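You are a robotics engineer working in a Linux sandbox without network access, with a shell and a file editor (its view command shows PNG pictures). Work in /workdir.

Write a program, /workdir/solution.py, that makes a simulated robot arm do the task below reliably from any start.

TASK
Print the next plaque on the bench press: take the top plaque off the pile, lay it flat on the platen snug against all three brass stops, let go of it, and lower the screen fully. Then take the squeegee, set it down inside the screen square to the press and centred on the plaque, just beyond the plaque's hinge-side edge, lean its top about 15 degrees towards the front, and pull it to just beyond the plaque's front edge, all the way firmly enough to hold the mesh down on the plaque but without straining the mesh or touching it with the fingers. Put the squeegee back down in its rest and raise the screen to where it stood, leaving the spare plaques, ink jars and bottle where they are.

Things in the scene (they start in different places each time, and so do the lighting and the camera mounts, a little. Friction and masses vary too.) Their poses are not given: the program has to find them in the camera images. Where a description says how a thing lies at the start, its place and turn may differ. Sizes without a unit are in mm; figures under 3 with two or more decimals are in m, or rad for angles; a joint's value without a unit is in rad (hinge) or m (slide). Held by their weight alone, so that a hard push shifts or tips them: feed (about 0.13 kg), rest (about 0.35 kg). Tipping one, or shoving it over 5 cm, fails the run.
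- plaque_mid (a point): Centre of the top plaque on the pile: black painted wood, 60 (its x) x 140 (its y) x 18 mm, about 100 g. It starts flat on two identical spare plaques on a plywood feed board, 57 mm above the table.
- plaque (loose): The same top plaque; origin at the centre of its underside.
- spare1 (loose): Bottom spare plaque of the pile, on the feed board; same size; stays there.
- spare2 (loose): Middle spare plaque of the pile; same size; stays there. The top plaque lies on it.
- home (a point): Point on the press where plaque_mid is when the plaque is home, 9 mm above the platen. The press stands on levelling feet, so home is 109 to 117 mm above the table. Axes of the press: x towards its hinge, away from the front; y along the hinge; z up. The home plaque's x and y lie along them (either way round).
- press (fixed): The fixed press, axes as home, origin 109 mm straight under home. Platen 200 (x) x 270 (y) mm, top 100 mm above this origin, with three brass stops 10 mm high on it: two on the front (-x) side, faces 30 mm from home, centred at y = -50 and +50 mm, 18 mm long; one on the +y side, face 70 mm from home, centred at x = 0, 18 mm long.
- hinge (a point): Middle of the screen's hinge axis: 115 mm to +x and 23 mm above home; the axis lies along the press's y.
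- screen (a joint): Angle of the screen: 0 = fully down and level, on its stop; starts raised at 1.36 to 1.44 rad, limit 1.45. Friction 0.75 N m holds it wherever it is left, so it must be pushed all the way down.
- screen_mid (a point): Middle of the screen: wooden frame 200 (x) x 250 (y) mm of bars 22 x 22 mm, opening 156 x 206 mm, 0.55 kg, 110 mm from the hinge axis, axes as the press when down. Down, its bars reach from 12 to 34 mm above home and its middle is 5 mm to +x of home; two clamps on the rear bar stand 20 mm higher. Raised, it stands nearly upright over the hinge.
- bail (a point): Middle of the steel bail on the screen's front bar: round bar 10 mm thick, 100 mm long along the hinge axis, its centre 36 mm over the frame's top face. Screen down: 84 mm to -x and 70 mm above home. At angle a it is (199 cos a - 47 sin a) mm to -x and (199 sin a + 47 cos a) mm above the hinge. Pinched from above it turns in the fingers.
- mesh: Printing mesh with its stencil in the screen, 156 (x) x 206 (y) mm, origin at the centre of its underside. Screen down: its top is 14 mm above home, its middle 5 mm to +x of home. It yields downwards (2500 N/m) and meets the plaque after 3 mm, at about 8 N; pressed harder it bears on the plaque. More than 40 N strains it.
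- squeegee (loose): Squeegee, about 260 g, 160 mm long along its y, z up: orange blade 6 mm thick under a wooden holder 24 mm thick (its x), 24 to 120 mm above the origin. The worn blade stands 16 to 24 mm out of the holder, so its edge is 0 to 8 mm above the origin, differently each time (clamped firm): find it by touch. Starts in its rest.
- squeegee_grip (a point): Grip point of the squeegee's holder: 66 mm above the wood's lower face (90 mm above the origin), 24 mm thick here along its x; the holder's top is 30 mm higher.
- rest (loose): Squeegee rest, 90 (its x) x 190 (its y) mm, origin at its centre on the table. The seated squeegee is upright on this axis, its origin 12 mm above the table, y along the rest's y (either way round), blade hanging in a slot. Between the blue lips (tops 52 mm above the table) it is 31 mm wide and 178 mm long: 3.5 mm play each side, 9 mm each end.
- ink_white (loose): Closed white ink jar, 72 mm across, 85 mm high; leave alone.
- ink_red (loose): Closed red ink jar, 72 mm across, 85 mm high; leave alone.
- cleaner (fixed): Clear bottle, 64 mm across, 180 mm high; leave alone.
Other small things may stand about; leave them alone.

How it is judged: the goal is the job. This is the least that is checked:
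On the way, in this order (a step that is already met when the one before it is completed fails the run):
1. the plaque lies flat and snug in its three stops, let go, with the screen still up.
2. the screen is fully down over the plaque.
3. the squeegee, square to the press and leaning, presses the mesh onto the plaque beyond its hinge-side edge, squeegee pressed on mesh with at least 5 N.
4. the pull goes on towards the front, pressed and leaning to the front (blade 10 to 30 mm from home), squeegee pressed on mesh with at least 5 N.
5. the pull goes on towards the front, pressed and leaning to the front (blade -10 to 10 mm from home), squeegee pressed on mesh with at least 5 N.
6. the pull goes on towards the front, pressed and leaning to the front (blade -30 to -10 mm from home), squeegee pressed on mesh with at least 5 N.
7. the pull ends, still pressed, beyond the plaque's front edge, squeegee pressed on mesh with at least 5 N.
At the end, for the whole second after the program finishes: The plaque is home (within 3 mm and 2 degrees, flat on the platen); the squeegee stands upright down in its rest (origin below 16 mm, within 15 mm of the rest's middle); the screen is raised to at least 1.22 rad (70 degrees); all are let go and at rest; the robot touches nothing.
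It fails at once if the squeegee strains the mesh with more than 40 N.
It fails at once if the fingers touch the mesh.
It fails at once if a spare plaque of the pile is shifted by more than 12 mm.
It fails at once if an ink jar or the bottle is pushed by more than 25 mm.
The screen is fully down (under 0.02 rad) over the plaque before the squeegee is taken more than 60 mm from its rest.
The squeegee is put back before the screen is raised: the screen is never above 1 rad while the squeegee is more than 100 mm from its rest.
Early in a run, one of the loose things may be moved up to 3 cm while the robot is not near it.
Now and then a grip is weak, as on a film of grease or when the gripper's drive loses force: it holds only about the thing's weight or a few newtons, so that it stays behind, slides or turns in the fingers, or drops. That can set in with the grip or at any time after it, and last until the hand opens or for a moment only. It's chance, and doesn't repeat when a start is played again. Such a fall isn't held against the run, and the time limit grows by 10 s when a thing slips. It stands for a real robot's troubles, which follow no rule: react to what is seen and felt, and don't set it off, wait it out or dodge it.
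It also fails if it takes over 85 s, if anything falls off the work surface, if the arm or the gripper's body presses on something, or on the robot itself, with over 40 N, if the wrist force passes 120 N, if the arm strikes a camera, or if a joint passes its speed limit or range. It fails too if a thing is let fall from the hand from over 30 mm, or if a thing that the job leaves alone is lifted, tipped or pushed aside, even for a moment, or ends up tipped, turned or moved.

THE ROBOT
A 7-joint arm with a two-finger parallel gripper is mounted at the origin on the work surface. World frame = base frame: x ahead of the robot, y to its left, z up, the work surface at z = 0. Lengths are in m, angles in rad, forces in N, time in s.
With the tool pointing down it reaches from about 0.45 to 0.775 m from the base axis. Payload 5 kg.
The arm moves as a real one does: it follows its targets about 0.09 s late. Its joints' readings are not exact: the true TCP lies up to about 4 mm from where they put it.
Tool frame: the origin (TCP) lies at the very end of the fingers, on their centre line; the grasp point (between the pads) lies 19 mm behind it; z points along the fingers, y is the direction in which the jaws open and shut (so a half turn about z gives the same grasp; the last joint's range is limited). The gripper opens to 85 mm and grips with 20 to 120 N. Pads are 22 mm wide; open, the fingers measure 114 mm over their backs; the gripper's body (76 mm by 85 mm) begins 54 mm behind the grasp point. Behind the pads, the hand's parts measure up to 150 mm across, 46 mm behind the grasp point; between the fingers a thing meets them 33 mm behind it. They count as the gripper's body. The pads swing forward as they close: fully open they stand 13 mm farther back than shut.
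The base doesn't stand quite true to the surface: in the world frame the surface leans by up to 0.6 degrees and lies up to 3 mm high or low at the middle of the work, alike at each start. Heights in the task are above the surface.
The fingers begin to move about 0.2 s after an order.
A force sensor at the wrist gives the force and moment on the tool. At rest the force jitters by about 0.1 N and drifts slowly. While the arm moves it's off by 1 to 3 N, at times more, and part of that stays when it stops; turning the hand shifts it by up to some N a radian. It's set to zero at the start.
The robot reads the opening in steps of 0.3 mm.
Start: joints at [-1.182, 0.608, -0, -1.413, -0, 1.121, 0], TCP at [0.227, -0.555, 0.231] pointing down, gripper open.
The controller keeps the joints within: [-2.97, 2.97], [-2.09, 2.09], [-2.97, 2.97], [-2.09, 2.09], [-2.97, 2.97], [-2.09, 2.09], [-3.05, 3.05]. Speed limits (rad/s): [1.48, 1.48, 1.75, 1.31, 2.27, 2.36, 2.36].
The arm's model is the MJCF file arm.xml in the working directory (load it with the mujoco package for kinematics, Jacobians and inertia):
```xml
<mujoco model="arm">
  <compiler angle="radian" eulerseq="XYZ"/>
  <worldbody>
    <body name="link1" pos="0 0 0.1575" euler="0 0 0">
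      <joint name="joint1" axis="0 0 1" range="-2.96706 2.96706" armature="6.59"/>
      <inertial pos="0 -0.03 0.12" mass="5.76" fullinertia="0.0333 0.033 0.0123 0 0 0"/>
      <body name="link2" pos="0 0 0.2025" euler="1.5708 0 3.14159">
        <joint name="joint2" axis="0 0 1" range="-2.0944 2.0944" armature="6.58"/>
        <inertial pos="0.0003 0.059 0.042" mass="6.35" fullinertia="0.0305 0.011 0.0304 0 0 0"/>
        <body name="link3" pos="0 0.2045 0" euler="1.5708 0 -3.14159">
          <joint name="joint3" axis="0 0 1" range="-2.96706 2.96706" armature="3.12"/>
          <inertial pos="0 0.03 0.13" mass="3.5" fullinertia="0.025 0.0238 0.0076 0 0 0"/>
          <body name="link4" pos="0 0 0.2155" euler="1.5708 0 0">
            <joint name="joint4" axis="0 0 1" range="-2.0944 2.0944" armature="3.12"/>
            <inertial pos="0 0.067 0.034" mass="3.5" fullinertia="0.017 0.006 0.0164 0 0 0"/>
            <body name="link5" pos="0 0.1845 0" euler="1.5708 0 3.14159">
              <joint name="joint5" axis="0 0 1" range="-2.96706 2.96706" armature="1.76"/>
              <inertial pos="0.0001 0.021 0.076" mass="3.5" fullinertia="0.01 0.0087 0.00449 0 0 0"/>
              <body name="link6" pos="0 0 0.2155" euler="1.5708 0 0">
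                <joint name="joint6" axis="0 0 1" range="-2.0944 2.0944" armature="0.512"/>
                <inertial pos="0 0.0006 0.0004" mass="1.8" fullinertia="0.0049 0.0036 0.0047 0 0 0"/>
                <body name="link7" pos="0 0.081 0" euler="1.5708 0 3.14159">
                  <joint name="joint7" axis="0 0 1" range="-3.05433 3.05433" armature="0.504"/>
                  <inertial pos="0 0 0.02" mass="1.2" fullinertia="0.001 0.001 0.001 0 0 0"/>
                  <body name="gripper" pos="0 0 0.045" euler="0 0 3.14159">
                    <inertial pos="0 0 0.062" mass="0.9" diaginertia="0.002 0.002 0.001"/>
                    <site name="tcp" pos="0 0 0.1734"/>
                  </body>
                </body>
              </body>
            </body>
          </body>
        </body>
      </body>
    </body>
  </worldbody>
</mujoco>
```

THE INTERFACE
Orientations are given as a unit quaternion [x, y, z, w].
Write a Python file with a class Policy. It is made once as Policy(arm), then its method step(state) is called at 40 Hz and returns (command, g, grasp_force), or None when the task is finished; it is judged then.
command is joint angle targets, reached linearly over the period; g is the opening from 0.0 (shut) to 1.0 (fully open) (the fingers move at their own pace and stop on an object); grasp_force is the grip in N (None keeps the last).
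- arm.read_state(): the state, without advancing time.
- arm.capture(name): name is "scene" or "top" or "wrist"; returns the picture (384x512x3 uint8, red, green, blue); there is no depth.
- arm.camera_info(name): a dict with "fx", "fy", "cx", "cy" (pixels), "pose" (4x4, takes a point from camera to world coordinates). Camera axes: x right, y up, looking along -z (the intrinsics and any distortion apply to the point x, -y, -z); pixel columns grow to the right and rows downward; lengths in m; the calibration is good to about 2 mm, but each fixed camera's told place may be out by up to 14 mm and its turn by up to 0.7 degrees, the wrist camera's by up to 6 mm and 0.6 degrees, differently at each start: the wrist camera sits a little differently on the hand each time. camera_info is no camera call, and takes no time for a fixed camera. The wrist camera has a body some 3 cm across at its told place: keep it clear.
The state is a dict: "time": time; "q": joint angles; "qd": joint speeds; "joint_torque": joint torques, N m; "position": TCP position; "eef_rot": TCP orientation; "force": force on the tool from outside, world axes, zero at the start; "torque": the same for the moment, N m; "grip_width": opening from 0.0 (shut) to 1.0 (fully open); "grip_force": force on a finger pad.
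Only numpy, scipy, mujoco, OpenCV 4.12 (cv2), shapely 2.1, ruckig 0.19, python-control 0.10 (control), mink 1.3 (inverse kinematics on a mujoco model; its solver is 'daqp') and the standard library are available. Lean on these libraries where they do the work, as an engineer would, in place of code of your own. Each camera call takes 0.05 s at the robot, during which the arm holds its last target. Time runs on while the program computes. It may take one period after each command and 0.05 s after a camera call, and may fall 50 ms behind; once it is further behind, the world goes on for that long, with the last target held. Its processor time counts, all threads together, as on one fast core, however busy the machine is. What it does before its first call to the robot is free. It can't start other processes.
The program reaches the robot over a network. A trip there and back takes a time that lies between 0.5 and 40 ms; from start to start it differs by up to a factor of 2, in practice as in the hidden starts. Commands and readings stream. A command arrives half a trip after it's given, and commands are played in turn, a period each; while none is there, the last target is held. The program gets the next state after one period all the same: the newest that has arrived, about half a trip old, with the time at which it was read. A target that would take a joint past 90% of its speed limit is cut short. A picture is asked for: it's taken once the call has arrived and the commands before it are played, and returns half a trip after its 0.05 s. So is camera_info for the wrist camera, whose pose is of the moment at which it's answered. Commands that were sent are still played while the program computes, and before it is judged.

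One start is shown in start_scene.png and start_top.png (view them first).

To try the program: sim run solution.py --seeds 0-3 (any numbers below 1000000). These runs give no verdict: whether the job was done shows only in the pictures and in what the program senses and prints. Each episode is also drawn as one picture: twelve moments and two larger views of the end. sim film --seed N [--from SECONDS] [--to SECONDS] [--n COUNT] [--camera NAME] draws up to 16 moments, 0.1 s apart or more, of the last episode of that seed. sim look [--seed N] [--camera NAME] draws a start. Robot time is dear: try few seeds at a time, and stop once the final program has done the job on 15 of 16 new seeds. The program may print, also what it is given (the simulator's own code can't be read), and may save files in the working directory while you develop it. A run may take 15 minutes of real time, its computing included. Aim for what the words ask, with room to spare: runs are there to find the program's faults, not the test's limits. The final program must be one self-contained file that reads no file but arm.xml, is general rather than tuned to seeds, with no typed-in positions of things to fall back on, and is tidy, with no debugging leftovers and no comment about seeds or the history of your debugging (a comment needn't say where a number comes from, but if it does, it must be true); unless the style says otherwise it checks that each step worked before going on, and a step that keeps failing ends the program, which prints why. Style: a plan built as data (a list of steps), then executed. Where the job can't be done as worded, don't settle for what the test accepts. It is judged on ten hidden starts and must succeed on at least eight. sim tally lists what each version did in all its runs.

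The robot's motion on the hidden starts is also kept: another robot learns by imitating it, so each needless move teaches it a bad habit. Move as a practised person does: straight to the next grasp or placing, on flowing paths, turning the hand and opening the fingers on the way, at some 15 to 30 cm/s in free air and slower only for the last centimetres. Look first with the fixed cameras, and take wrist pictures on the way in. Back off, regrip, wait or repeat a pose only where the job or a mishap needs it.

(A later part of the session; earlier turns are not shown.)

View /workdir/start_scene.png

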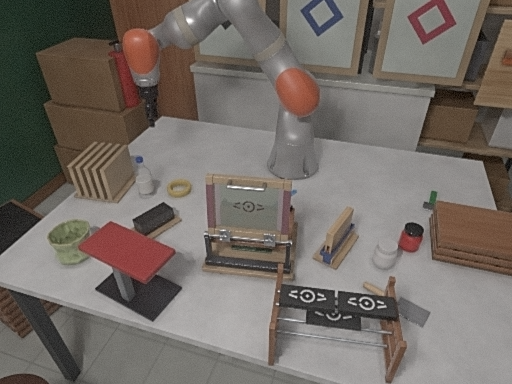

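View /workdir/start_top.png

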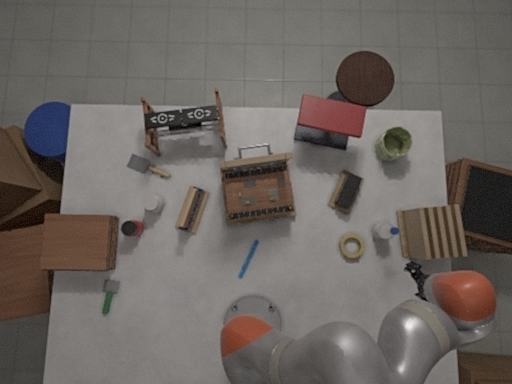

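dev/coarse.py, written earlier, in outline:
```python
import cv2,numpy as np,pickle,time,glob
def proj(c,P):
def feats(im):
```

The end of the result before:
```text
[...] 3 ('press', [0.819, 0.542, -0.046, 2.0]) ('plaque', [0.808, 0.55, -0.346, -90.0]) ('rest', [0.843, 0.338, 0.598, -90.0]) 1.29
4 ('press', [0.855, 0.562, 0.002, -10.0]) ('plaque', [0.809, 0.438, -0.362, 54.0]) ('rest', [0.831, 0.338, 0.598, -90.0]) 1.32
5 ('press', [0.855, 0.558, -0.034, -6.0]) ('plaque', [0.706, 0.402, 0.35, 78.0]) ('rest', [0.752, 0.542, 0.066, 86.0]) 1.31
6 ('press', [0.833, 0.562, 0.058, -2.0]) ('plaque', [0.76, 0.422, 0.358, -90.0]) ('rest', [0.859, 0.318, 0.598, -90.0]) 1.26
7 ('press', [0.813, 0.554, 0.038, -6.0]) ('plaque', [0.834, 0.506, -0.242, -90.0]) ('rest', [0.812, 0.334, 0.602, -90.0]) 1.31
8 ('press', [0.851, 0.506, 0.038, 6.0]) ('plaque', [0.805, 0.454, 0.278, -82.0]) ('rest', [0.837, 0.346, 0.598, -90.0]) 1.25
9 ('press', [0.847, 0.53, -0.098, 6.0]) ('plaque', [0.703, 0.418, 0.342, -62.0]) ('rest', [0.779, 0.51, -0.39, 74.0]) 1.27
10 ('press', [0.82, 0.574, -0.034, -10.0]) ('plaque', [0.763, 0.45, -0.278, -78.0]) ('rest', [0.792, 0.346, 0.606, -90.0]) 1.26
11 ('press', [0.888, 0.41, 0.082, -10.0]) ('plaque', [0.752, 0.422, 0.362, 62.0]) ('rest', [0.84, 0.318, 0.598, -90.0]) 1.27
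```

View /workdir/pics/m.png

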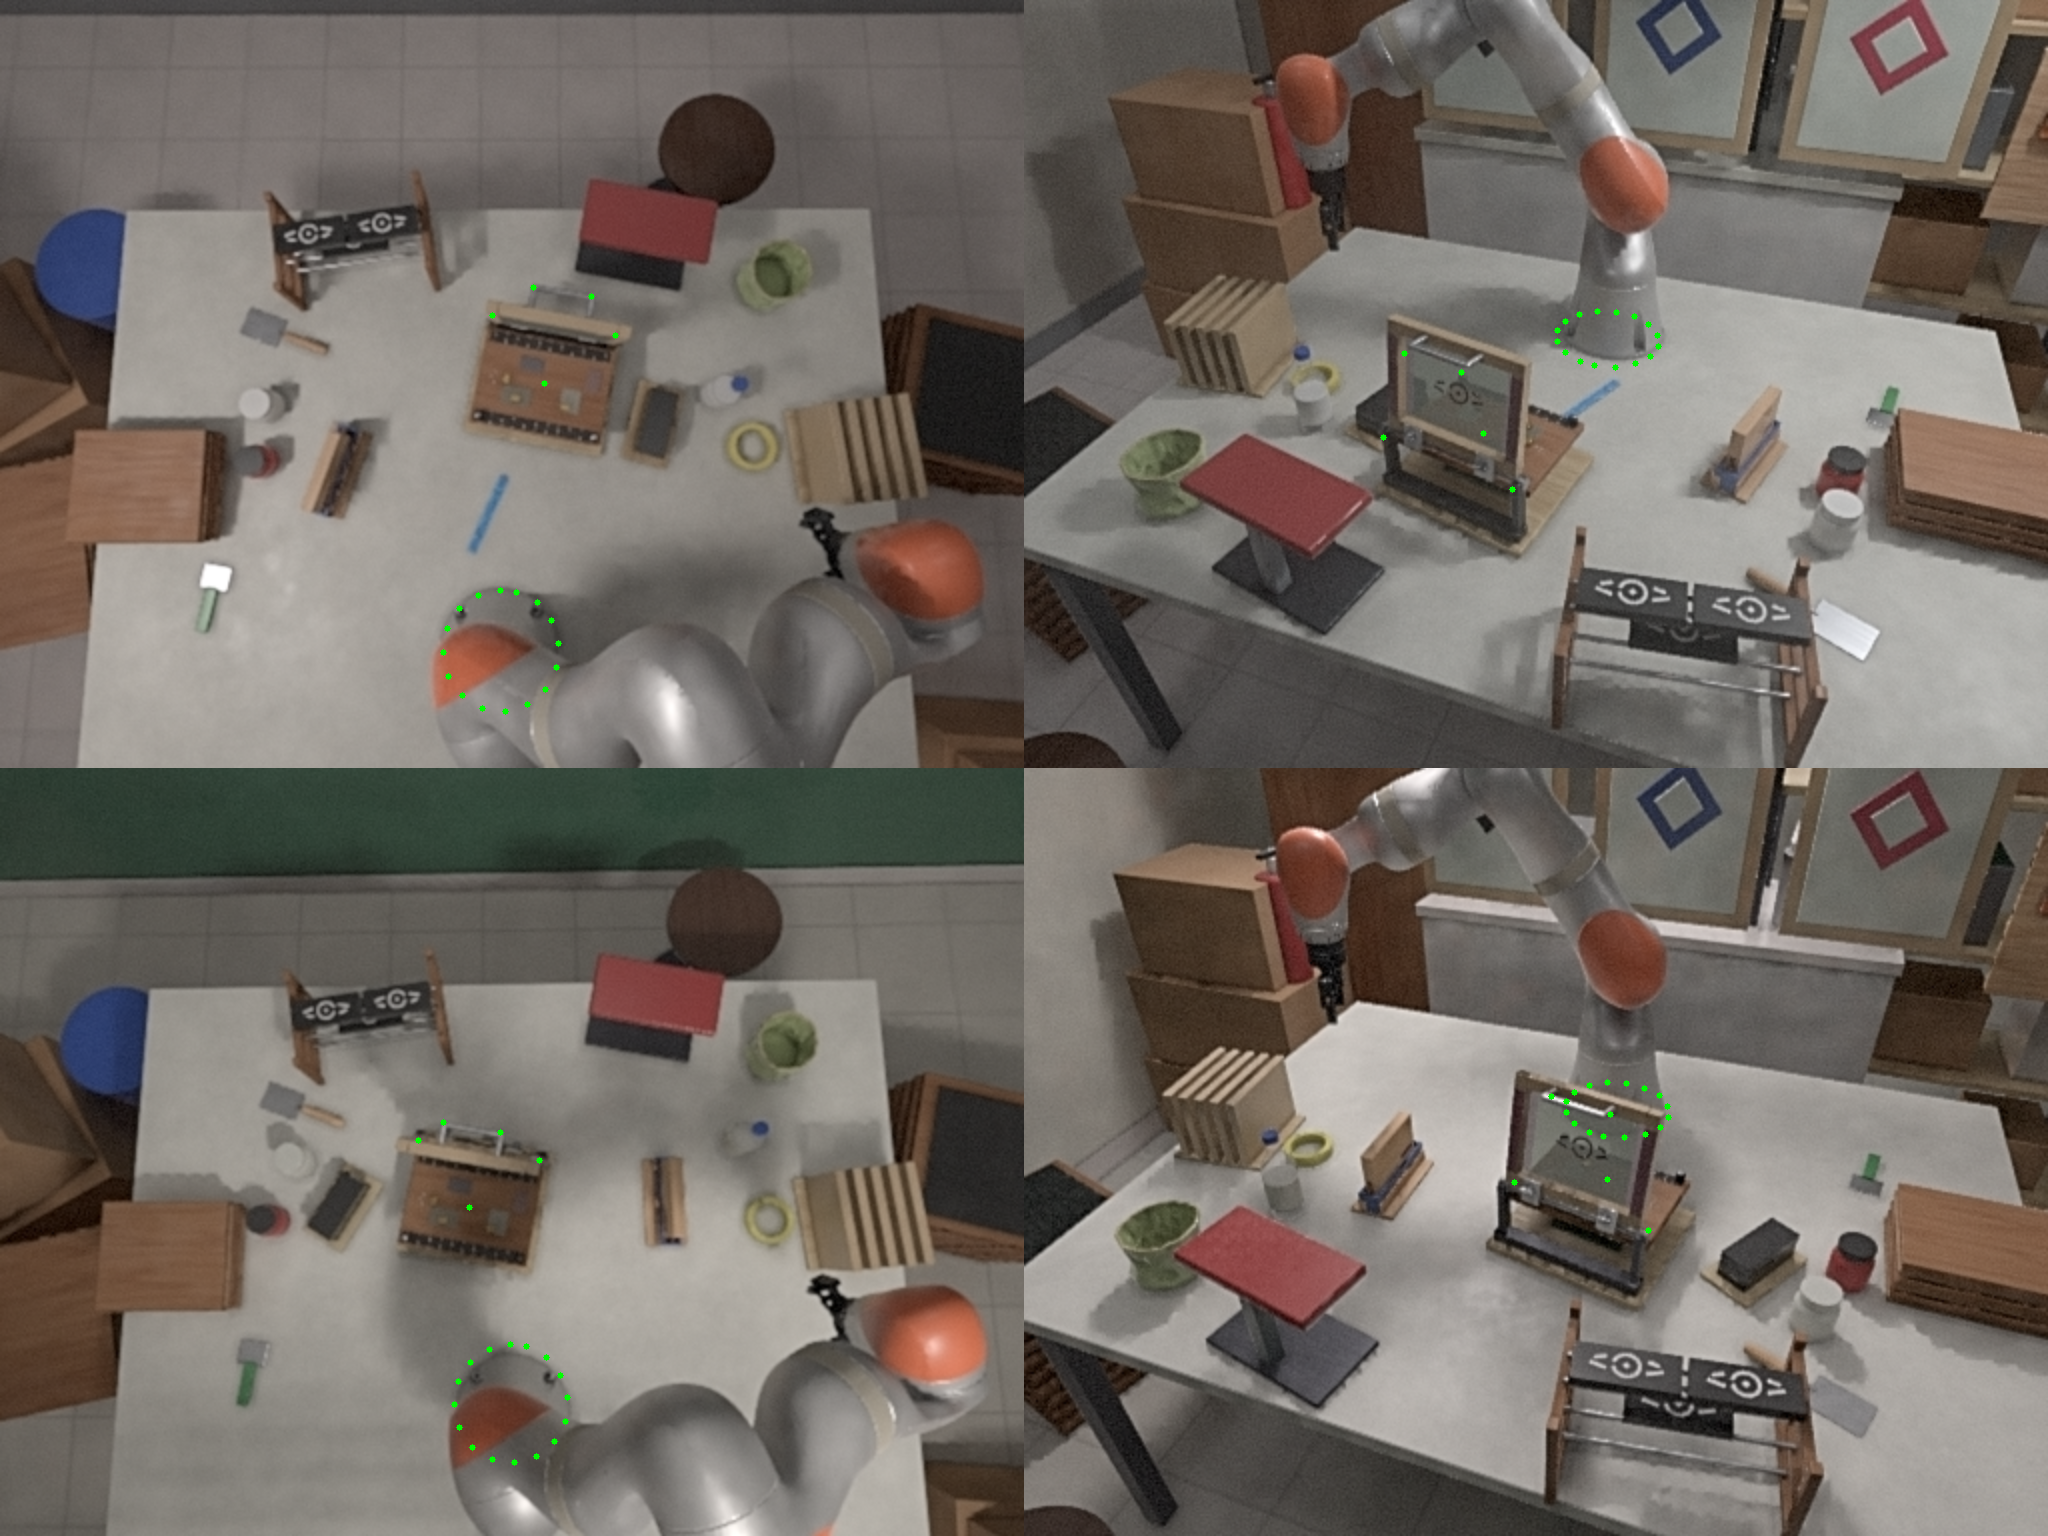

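```bash
cd /workdir; mkdir -p data/looks; for s in $(seq 12 71); do f=$(sim look --seed $s --camera top | cut -d' ' -f2); mv $f data/looks/$s.png; done
python - <<'E'
import sys; sys.path.insert(0,'/workdir/dev')
from coarse import *
cs=[pickle.load(open(f'data/cap{k}.pkl','rb'))['top'] for k in range(12)]
ref=cv2.cvtColor(cs[0][0],cv2.COLOR_RGB2GRAY); sift=cv2.SIFT_create(contrastThreshold=.02); k0,d0=sift.detectAndCompute(ref,None)
ims=[]
for s in range(12,72):
    im=cv2.imread(f'data/looks/{s}.png')[...,::-1].copy()
    k1,d1=sift.detectAndCompute(cv2.cvtColor(im,cv2.COLOR_RGB2GRAY),None)
    m=[a for a,b in cv2.BFMatcher().knnMatch(d1,d0,2) if a.distance<.8*b.distance]
    m=[a for a in m if not(160<k0[a.trainIdx].pt[0]<360 and 140<k0[a.trainIdx].pt[1]<270)]
    H,_=cv2.estimateAffinePartial2D(np.float32([k1[a.queryIdx].pt for a in m]),np.float32([k0[a.trainIdx].pt for a in m]))
    im=cv2.warpAffine(im,H,(512,384),borderMode=1,flags=cv2.INTER_CUBIC); pickle.dump({'top':(im,cs[0][1])},open(f'data/looks/{s}.pkl','wb'))
    r=find(im,cs[0][1],*M['press']); print(s,np.round(r,3),round(np.hypot(r[1],r[2]),3))
    ims.append(im[110:300,110:420,::-1])
cv2.imwrite('pics/m.png',np.vstack([np.hstack(ims[i:i+6]) for i in range(0,60,6)]))
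E
```

View /workdir/pics/m.png

```text
12 [ 0.893  0.506  0.094 -6.   ] 0.515
13 [ 0.818  0.578  0.038 -6.   ] 0.579
14 [ 0.843  0.538  0.014 10.   ] 0.538
15 [ 8.02e-01  5.26e-01  6.00e-03 -1.00e+01] 0.526
16 [ 0.88   0.57   0.058 -2.   ] 0.573
17 [ 0.808  0.538 -0.03  -2.   ] 0.539
18 [  0.826   0.442  -0.058 -10.   ] 0.446
19 [  0.81    0.562  -0.03  -10.   ] 0.563
20 [ 0.852  0.502 -0.022  2.   ] 0.502
21 [  0.782   0.598  -0.022 -10.   ] 0.598
22 [ 0.838  0.582 -0.01   2.   ] 0.582
23 [  0.83    0.486   0.038 -10.   ] 0.487
24 [ 0.826  0.53   0.102 -2.   ] 0.54
25 [  0.      0.414   0.178 -90.   ] 0.451
26 [ 0.854  0.594 -0.03   6.   ] 0.595
27 [ 0.876  0.478  0.086 -6.   ] 0.486
28 [  0.854   0.574   0.046 -10.   ] 0.576
29 [ 0.885  0.43  -0.01  -6.   ] 0.43
30 [ 0.878  0.542 -0.078  2.   ] 0.548
31 [ 0.864  0.558  0.01  -2.   ] 0.558
32 [ 0.89   0.498 -0.026 -6.   ] 0.499
33 [ 0.86   0.562  0.006 -6.   ] 0.562
34 [0.837 0.462 0.058 2.   ] 0.466
35 [ 8.16e-01  5.62e-01 -2.00e-03  1.00e+01] 0.562
36 [ 0.843  0.55  -0.014 -2.   ] 0.55
37 [0.872 0.482 0.07  6.   ] 0.487
38 [ 0.841  0.506 -0.126  2.   ] 0.521
39 [ 0.85   0.466 -0.078 -6.   ] 0.472
40 [  0.821   0.574   0.022 -10.   ] 0.574
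41 [0.828 0.482 0.086 6.   ] 0.49
42 [ 0.782  0.57  -0.01   6.   ] 0.57
43 [ 0.882  0.526 -0.07   6.   ] 0.531
44 [ 0.866  0.482 -0.042 10.   ] 0.484
45 [0.847 0.57  0.006 6.   ] 0.57
46 [ 0.815  0.498 -0.014  2.   ] 0.498
47 [ 8.56e-01  5.10e-01 -6.00e-03 -1.00e+01] 0.51
48 [ 0.861  0.578 -0.09   2.   ] 0.585
49 [0.815 0.51  0.058 2.   ] 0.513
50 [ 0.855  0.558  0.042 10.   ] 0.56
51 [ 0.857  0.566 -0.138 -6.   ] 0.583
52 [  0.891   0.458   0.022 -10.   ] 0.459
53 [ 0.84   0.57   0.074 10.   ] 0.575
54 [0.824 0.482 0.006 2.   ] 0.482
55 [ 0.855  0.574  0.006 -6.   ] 0.574
56 [ 0.856  0.574 -0.058  6.   ] 0.577
57 [ 0.899  0.57  -0.002 -2.   ] 0.57
58 [ 0.811  0.458 -0.034 -6.   ] 0.459
59 [ 0.848  0.546 -0.062 -2.   ] 0.55
60 [ 0.758  0.518  0.018 10.   ] 0.518
61 [0.833 0.53  0.022 6.   ] 0.53
62 [ 0.876  0.57   0.026 -6.   ] 0.571
63 [ 0.826  0.57   0.002 -2.   ] 0.57
64 [ 0.874  0.554 -0.11  -6.   ] 0.565
65 [ 0.845  0.466 -0.062 -6.   ] 0.47
66 [ 0.859  0.486 -0.046  2.   ] 0.488
67 [ 0.856  0.462 -0.042 -6.   ] 0.464
68 [0.801 0.558 0.042 2.   ] 0.56
69 [0.799 0.562 0.006 6.   ] 0.562
70 [ 0.803  0.45  -0.038 10.   ] 0.452
71 [0.739 0.55  0.006 2.   ] 0.55
```

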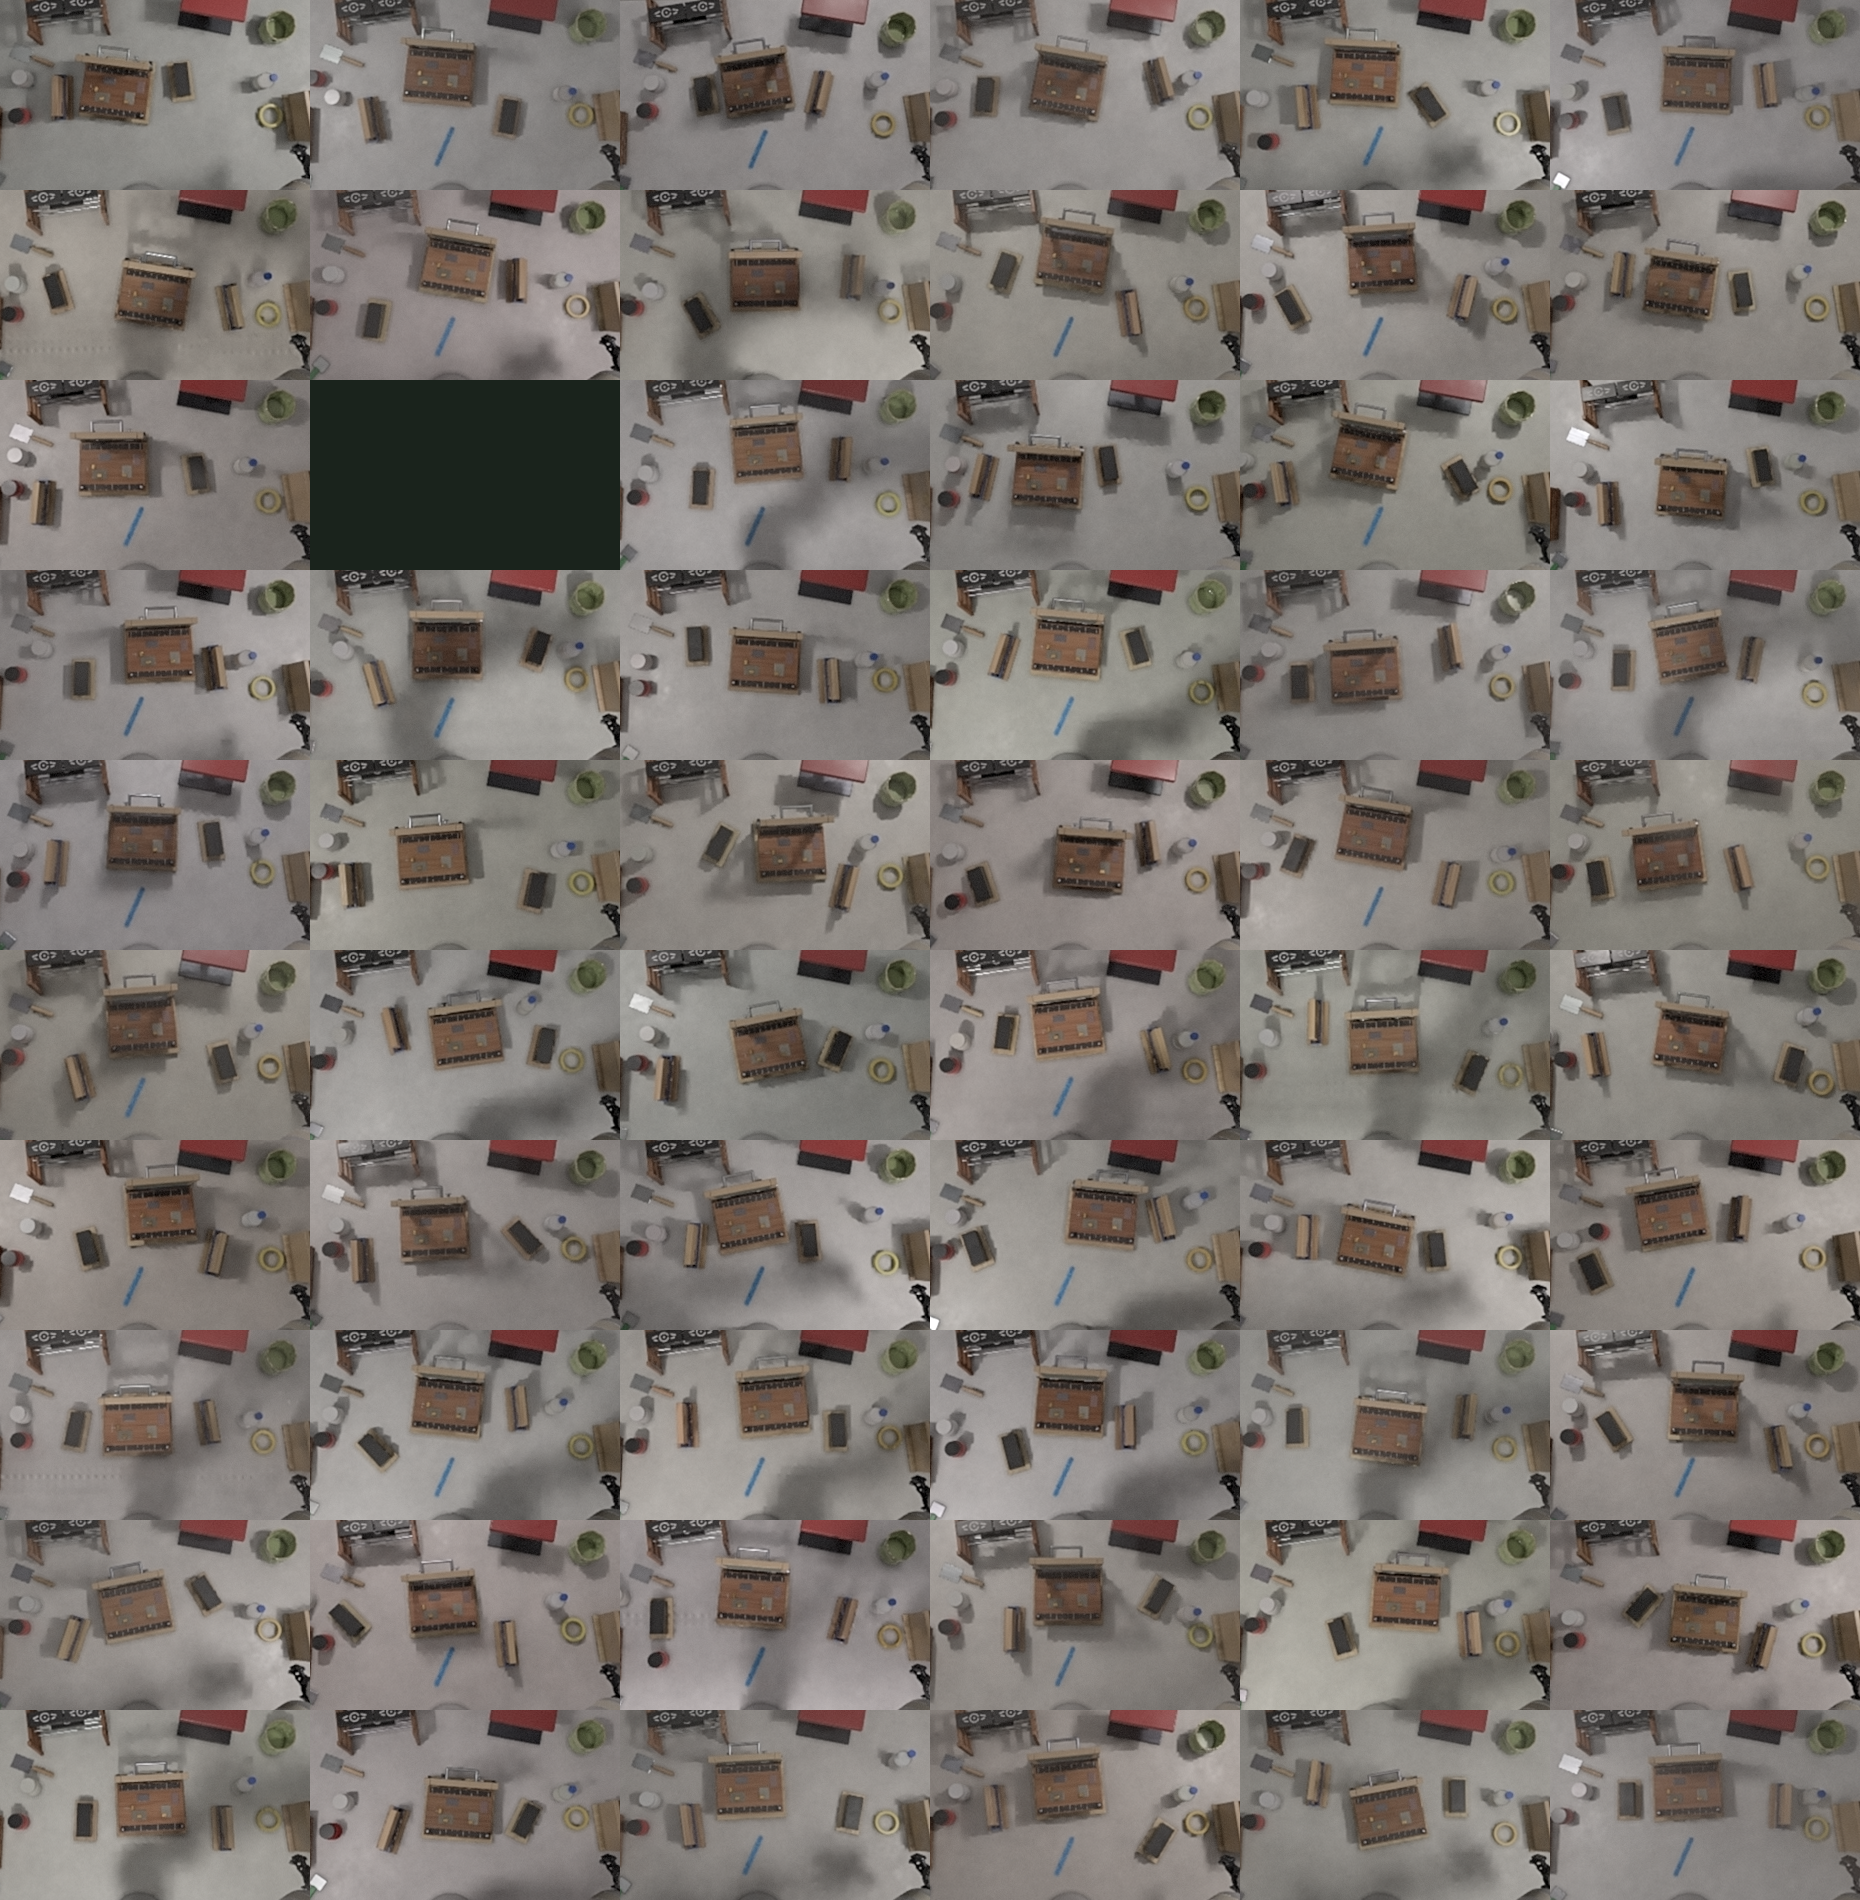

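```bash
cd /workdir; rm data/looks/25.pkl; cat > dev/survey.py <<'E'
import numpy as np, pickle, mujoco, mink, time
from scipy.spatial.transform import Rotation as R
class Policy:
    def __init__(s, arm):
        s.arm=arm; s.m=mujoco.MjModel.from_xml_path('arm.xml'); s.c=mink.Configuration(s.m)
        s.t=mink.FrameTask('tcp','site',1.,.3); s.p=mink.PostureTask(s.m,np.array([0,0,.01,0,0,0,0])); s.p.set_target(np.zeros(7))
        s.g=s.run(); s.out=[]
    def step(s, st):
        s.st=st; return next(s.g,None)
    def go(s,x,T):
        a=s.x; x=np.array(x,float); n=int(T*40); t0=time.process_time()
        for i in range(1,n+12):
            u=min(1,i/n); u=u**3*(10-15*u+6*u*u); p=a+(x-a)*u
            M=np.eye(4); M[:3,:3]=R.from_euler('xz',[180,p[3]],degrees=True).as_matrix(); M[:3,3]=p[:3]
            s.t.set_target(mink.SE3.from_matrix(M))
            for k in range(2): s.c.integrate_inplace(mink.solve_ik(s.c,[s.t,s.p],1.,'daqp',damping=1e-6),1.)
            yield s.c.q.copy(),1.,None
        s.x=x; print((time.process_time()-t0)/n, (s.st['position']-x[:3])*1e3, s.st['force'])
        s.out.append((s.arm.capture('wrist'),s.arm.camera_info('wrist'),s.st))
    def run(s):
        s.c.update(s.st['q']); s.x=np.r_[s.st['position'],-67.7]
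        yield from s.go([.52,-.325,.21,-16],2)
        yield from s.go([.52,-.325,.15,-16],.7)
        yield from s.go([.45,-.22,.2,30],1.2)
        yield from s.go([.525,.02,.18,80],1.5)
        yield from s.go([.52,.0,.42,80],1.5)
        yield from s.go([.68,-.05,.41,80],1.5)
        yield from s.go([.54,.29,.40,-12],2)
        yield from s.go([.54,.29,.21,-12],1.5)
        pickle.dump(s.out,open('data/survey.pkl','wb'))
E
sim run dev/survey.py --seeds 2; python -c "
import pickle,cv2,numpy as np
o=pickle.load(open('data/survey.pkl','rb'))
f=lambda i:cv2.resize(o[i][0][...,::-1],None,fx=2,fy=2,interpolation=cv2.INTER_CUBIC)
cv2.imwrite('pics/m.png',np.vstack([np.hstack([f(1),f(3)]),np.hstack([f(5),f(7)])]))"
```

View /workdir/pics/m.png

```text
seed 2: ran (16.2 s)
  peaks (forces smoothed over 0.04 s; joint_speed as a share of its limit): {'wrist_N': 1.39, 'joint_speed': 0.86}
  printed:
    0.0021060307374999995 [ 0.00148596  0.00047887 -0.0011935 ] [-0.02453106 -0.13378097 -0.04343061]
    0.002679513857142855 [-0.0012884   0.00338657 -0.0035744 ] [ 0.28168296 -0.07993036  0.23398206]
    0.002150270166666667 [ 0.00462593 -0.00043293  0.0067898 ] [ 0.22405441  0.0567687  -0.0936439 ]
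    0.0019442124666666672 [0.00134825 0.00239554 0.00102859] [-0.36509142  0.18251282 -0.08465345]
    0.002180588766666667 [ 0.00204885 -0.00045491  0.00257897] [-0.02857289  0.01225436 -0.1780087 ]
    0.002251979249999999 [ 0.00090043  0.0020083  -0.0045803 ] [-0.3861255   0.12184219 -0.19086555]
    0.0019864824124999985 [-0.00071054  0.00339484  0.00232155] [-0.05714492 -0.12225141  0.12383872]
    0.0020482875000000012 [-0.00023005 -0.0005209  -0.00157563] [0.05246929 0.14220362 0.09246027]
seed 2 drawn, picture: /workdir/pics/film_13_2.png
1 run
```

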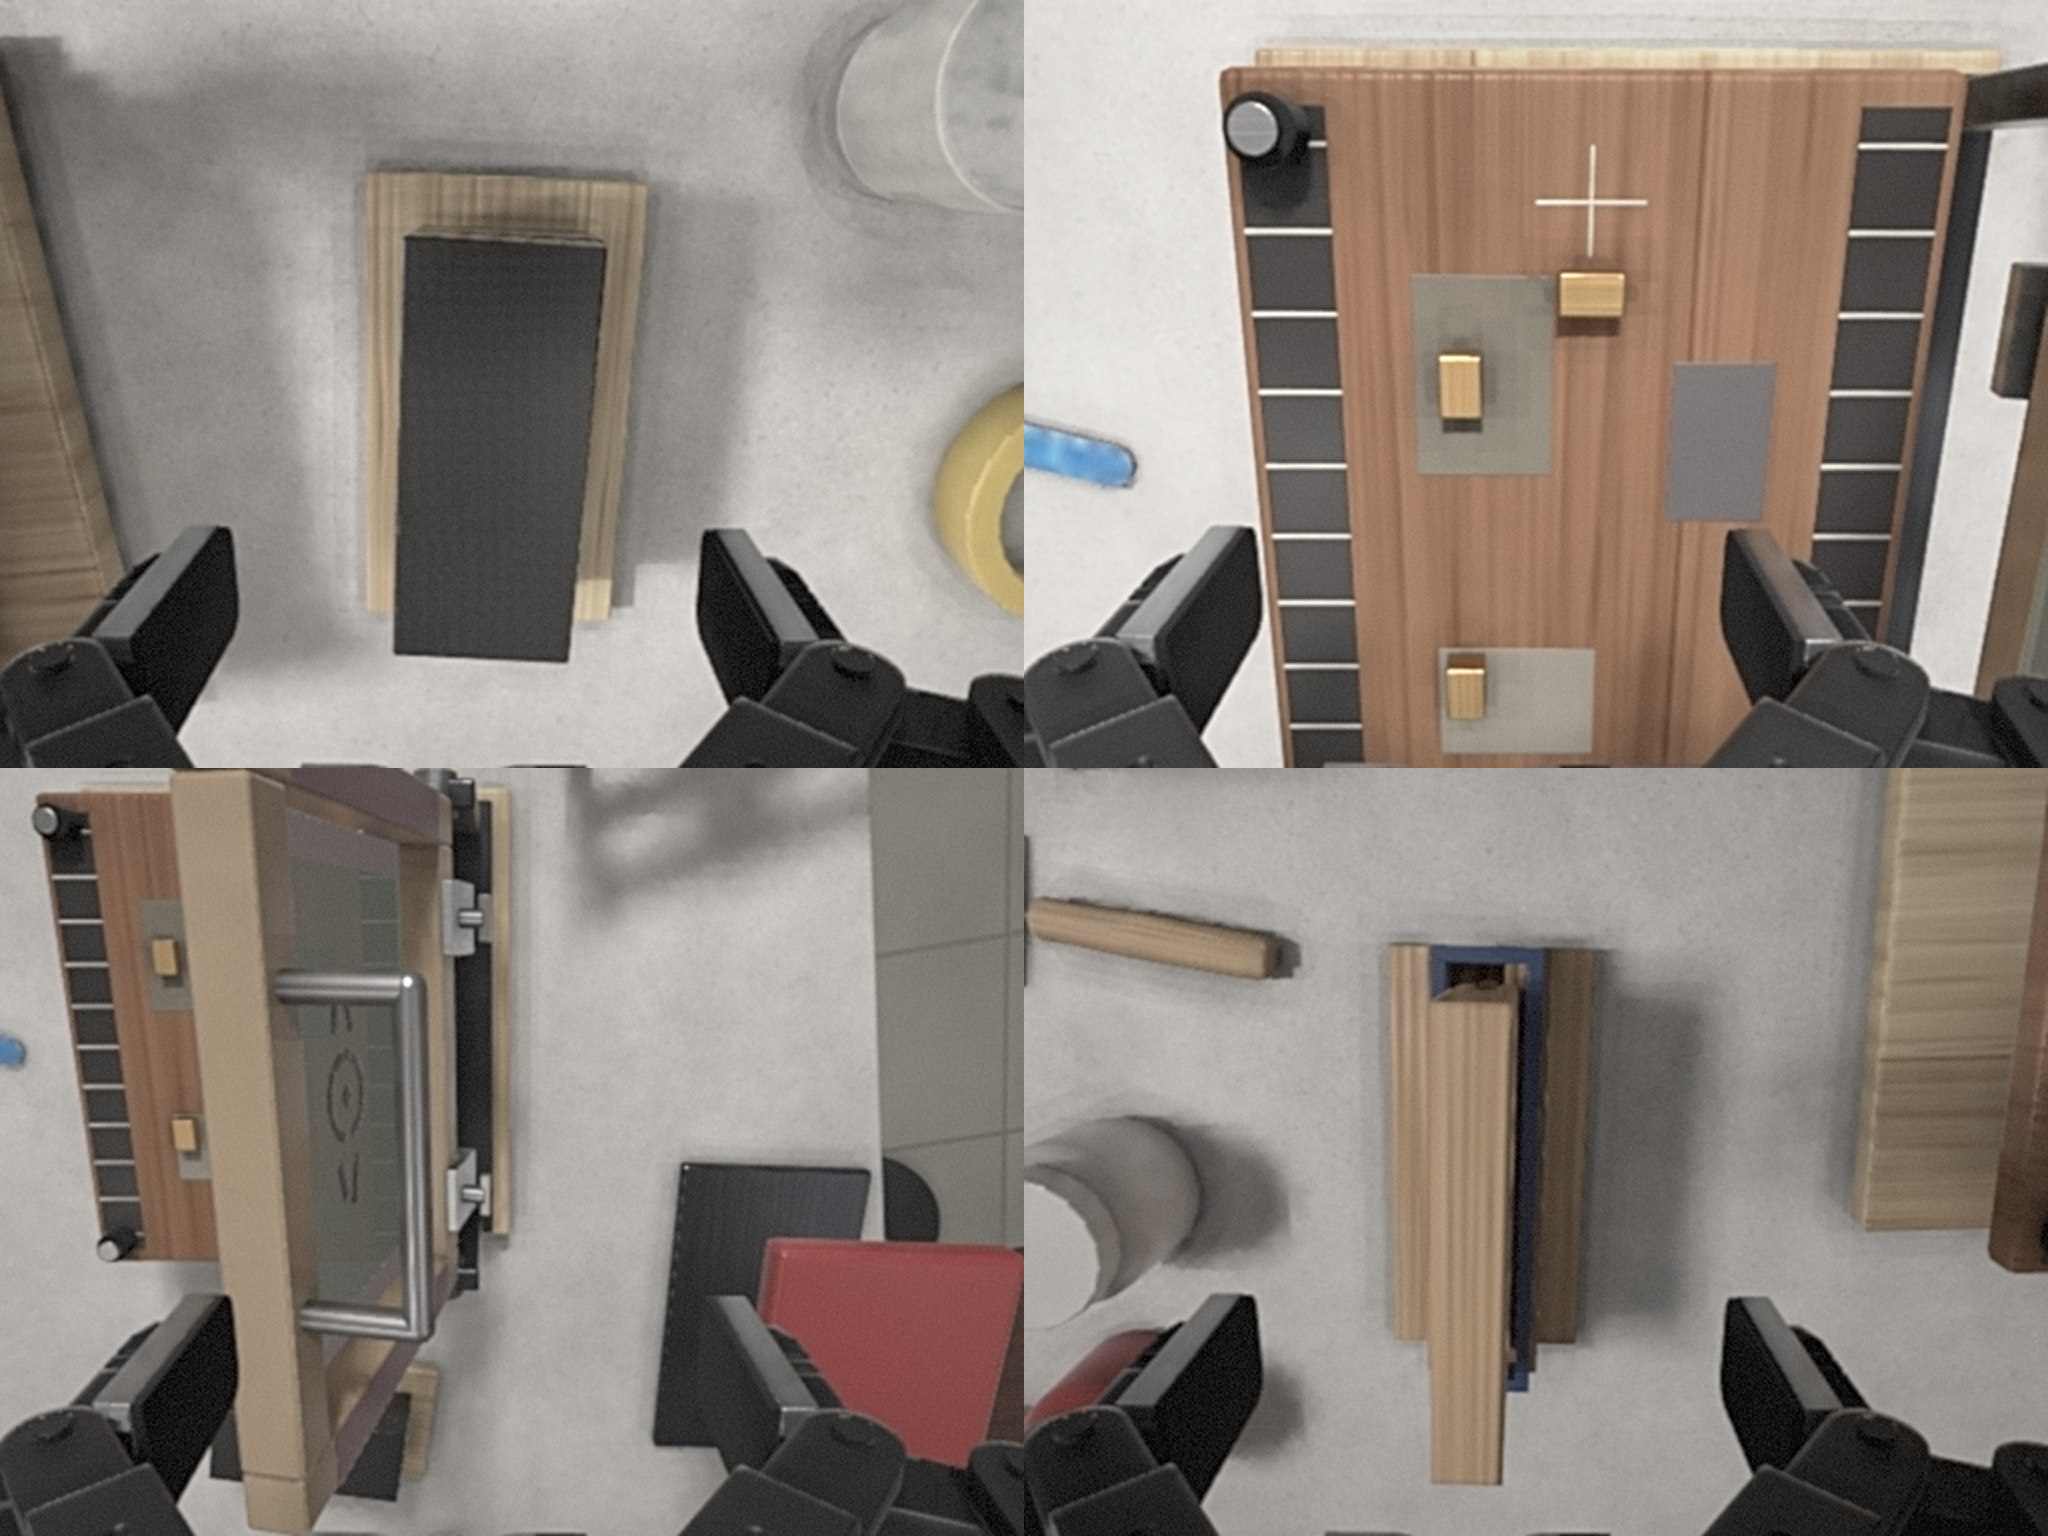

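```bash
cd /workdir; cat > dev/meas.py <<'E'
import sys; sys.path.insert(0,'dev')
from coarse import *
from scipy.optimize import least_squares
from scipy.spatial.transform import Rotation as R
import matplotlib; matplotlib.use('Agg'); import matplotlib.pyplot as plt
o=pickle.load(open('data/survey.pkl','rb'))
px=lambda a,ox,oy:(np.array(a,float)-[ox,oy]+.5)/2-.5
im,c,st=o[3]
def W(p,P): return np.array(P)@R.from_euler('z',p[3]).as_matrix().T+p[:3]
uv=px([(1220,67),(1968,70),(1592,202),(1591,293),(1460,386),(1466,693),(1332,232),(1849,232),(1356,603),(1819,535)],1024,0)
f=lambda p:(proj(c,W(p,[(-.1,.135,0),(.1,.135,0),(0,p[4],0),(0,.07+p[5],.01),(-.03-p[5],.05,.01),(-.03-p[5],-.05,.01),(-p[6],p[7],0),(p[6],p[7],0),(-p[6],p[7]-5*p[8],0),(p[6],p[7]-4*p[8],0)]))-uv).ravel()
r=least_squares(f,[.56,0,.1,-.1,.1,.006,.07,.09,.025]); print(r.x.round(4),r.fun.round(1))
fig,ax=plt.subplots(2,2,figsize=(20,20));ax=ax.ravel()
g=np.arange(-.14,.14,.0003);X,Y=np.meshgrid(g,g)
u=proj(c,W(r.x,np.stack([X,Y,0*X],-1))).astype('f4')
ax[0].imshow(cv2.remap(im,u[...,0],u[...,1],2),origin='lower',extent=[-140,140,-140,140]);ax[0].set_xticks(range(-140,141,10));ax[0].set_yticks(range(-140,141,10));ax[0].grid(alpha=.3)
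im,c,st=o[7]
ax[1].imshow(im,interpolation='bicubic');ax[1].set_xlim(150,320);ax[1].set_ylim(370,70)
ax[2].imshow((o[1][0]/255)**.6,interpolation='bicubic');ax[2].set_xlim(20,140);ax[2].set_ylim(370,250)
ax[3].imshow((o[1][0]/255)**.6,interpolation='bicubic');ax[3].set_xlim(330,450);ax[3].set_ylim(370,250)
im,c,st=o[1]
for s in(1,-1):
    P=np.array([(.011,.05,-.05),(.011,.05,-.013),(.011,.0425,-.013),(-.011,.0425,-.013),(-.011,.0425,-.05)])*[1,s,1]
    u=proj(c,R.from_quat(st['eef_rot']).apply(P)+st['position'])
    for a in ax[2:]:a.plot(*u.T,'r')
im,c,st=o[7]
uv=px([(1389,942),(1595,949),(1395,1338),(1574,1342),(1430,946),(1542,948),(1527,1391),(1430,1001),(1514,1002),(1433,1482),(1501,1484)],1024,768)
f=lambda p:(proj(c,W(p,[(-.045,.095,p[4]),(.045,.095,p[4]),(-.045,-.095,p[4]),(.045,-.095,p[4]),(-p[5],p[6],.052),(p[5],p[6],.052),(p[5],-p[6],.052),(p[7]-.012,p[8]+.08,.132),(p[7]+.012,p[8]+.08,.132),(p[7]-.012,p[8]-.08,.132),(p[7]+.012,p[8]-.08,.132)]))-uv).ravel()
r=least_squares(f,[.54,.29,0,-1.8,.01,.02,.095,0,0]); print(r.x.round(4),r.fun.round(1))
plt.tight_layout();plt.savefig('pics/m.png')
E
python dev/meas.py
```

View /workdir/pics/m.png

```text
[ 0.5438 -0.0287  0.1007 -0.1746  0.1007  0.0069  0.0728  0.0924  0.0235] [-0.7  1.4  1.4 -0.3 -0.3 -0.   0.7 -0.1 -0.1  0.6  0.3 -1.8 -0.4  0.1
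  0.6 -0.1 -0.3 -0.5 -1.4  0.4]
[ 5.0790e-01  3.0530e-01 -2.1000e-03 -1.8084e+00  6.6000e-03  2.1000e-02
  9.4900e-02 -4.0000e-04  1.8000e-03] [-1.1 -0.   0.2 -0.6 -0.5 -0.5  0.5 -0.2  0.4 -0.1  0.2  0.5  0.2  0.7
 -0.3 -0.1  0.3  0.6 -0.8 -0.2  0.8 -0.4]
```

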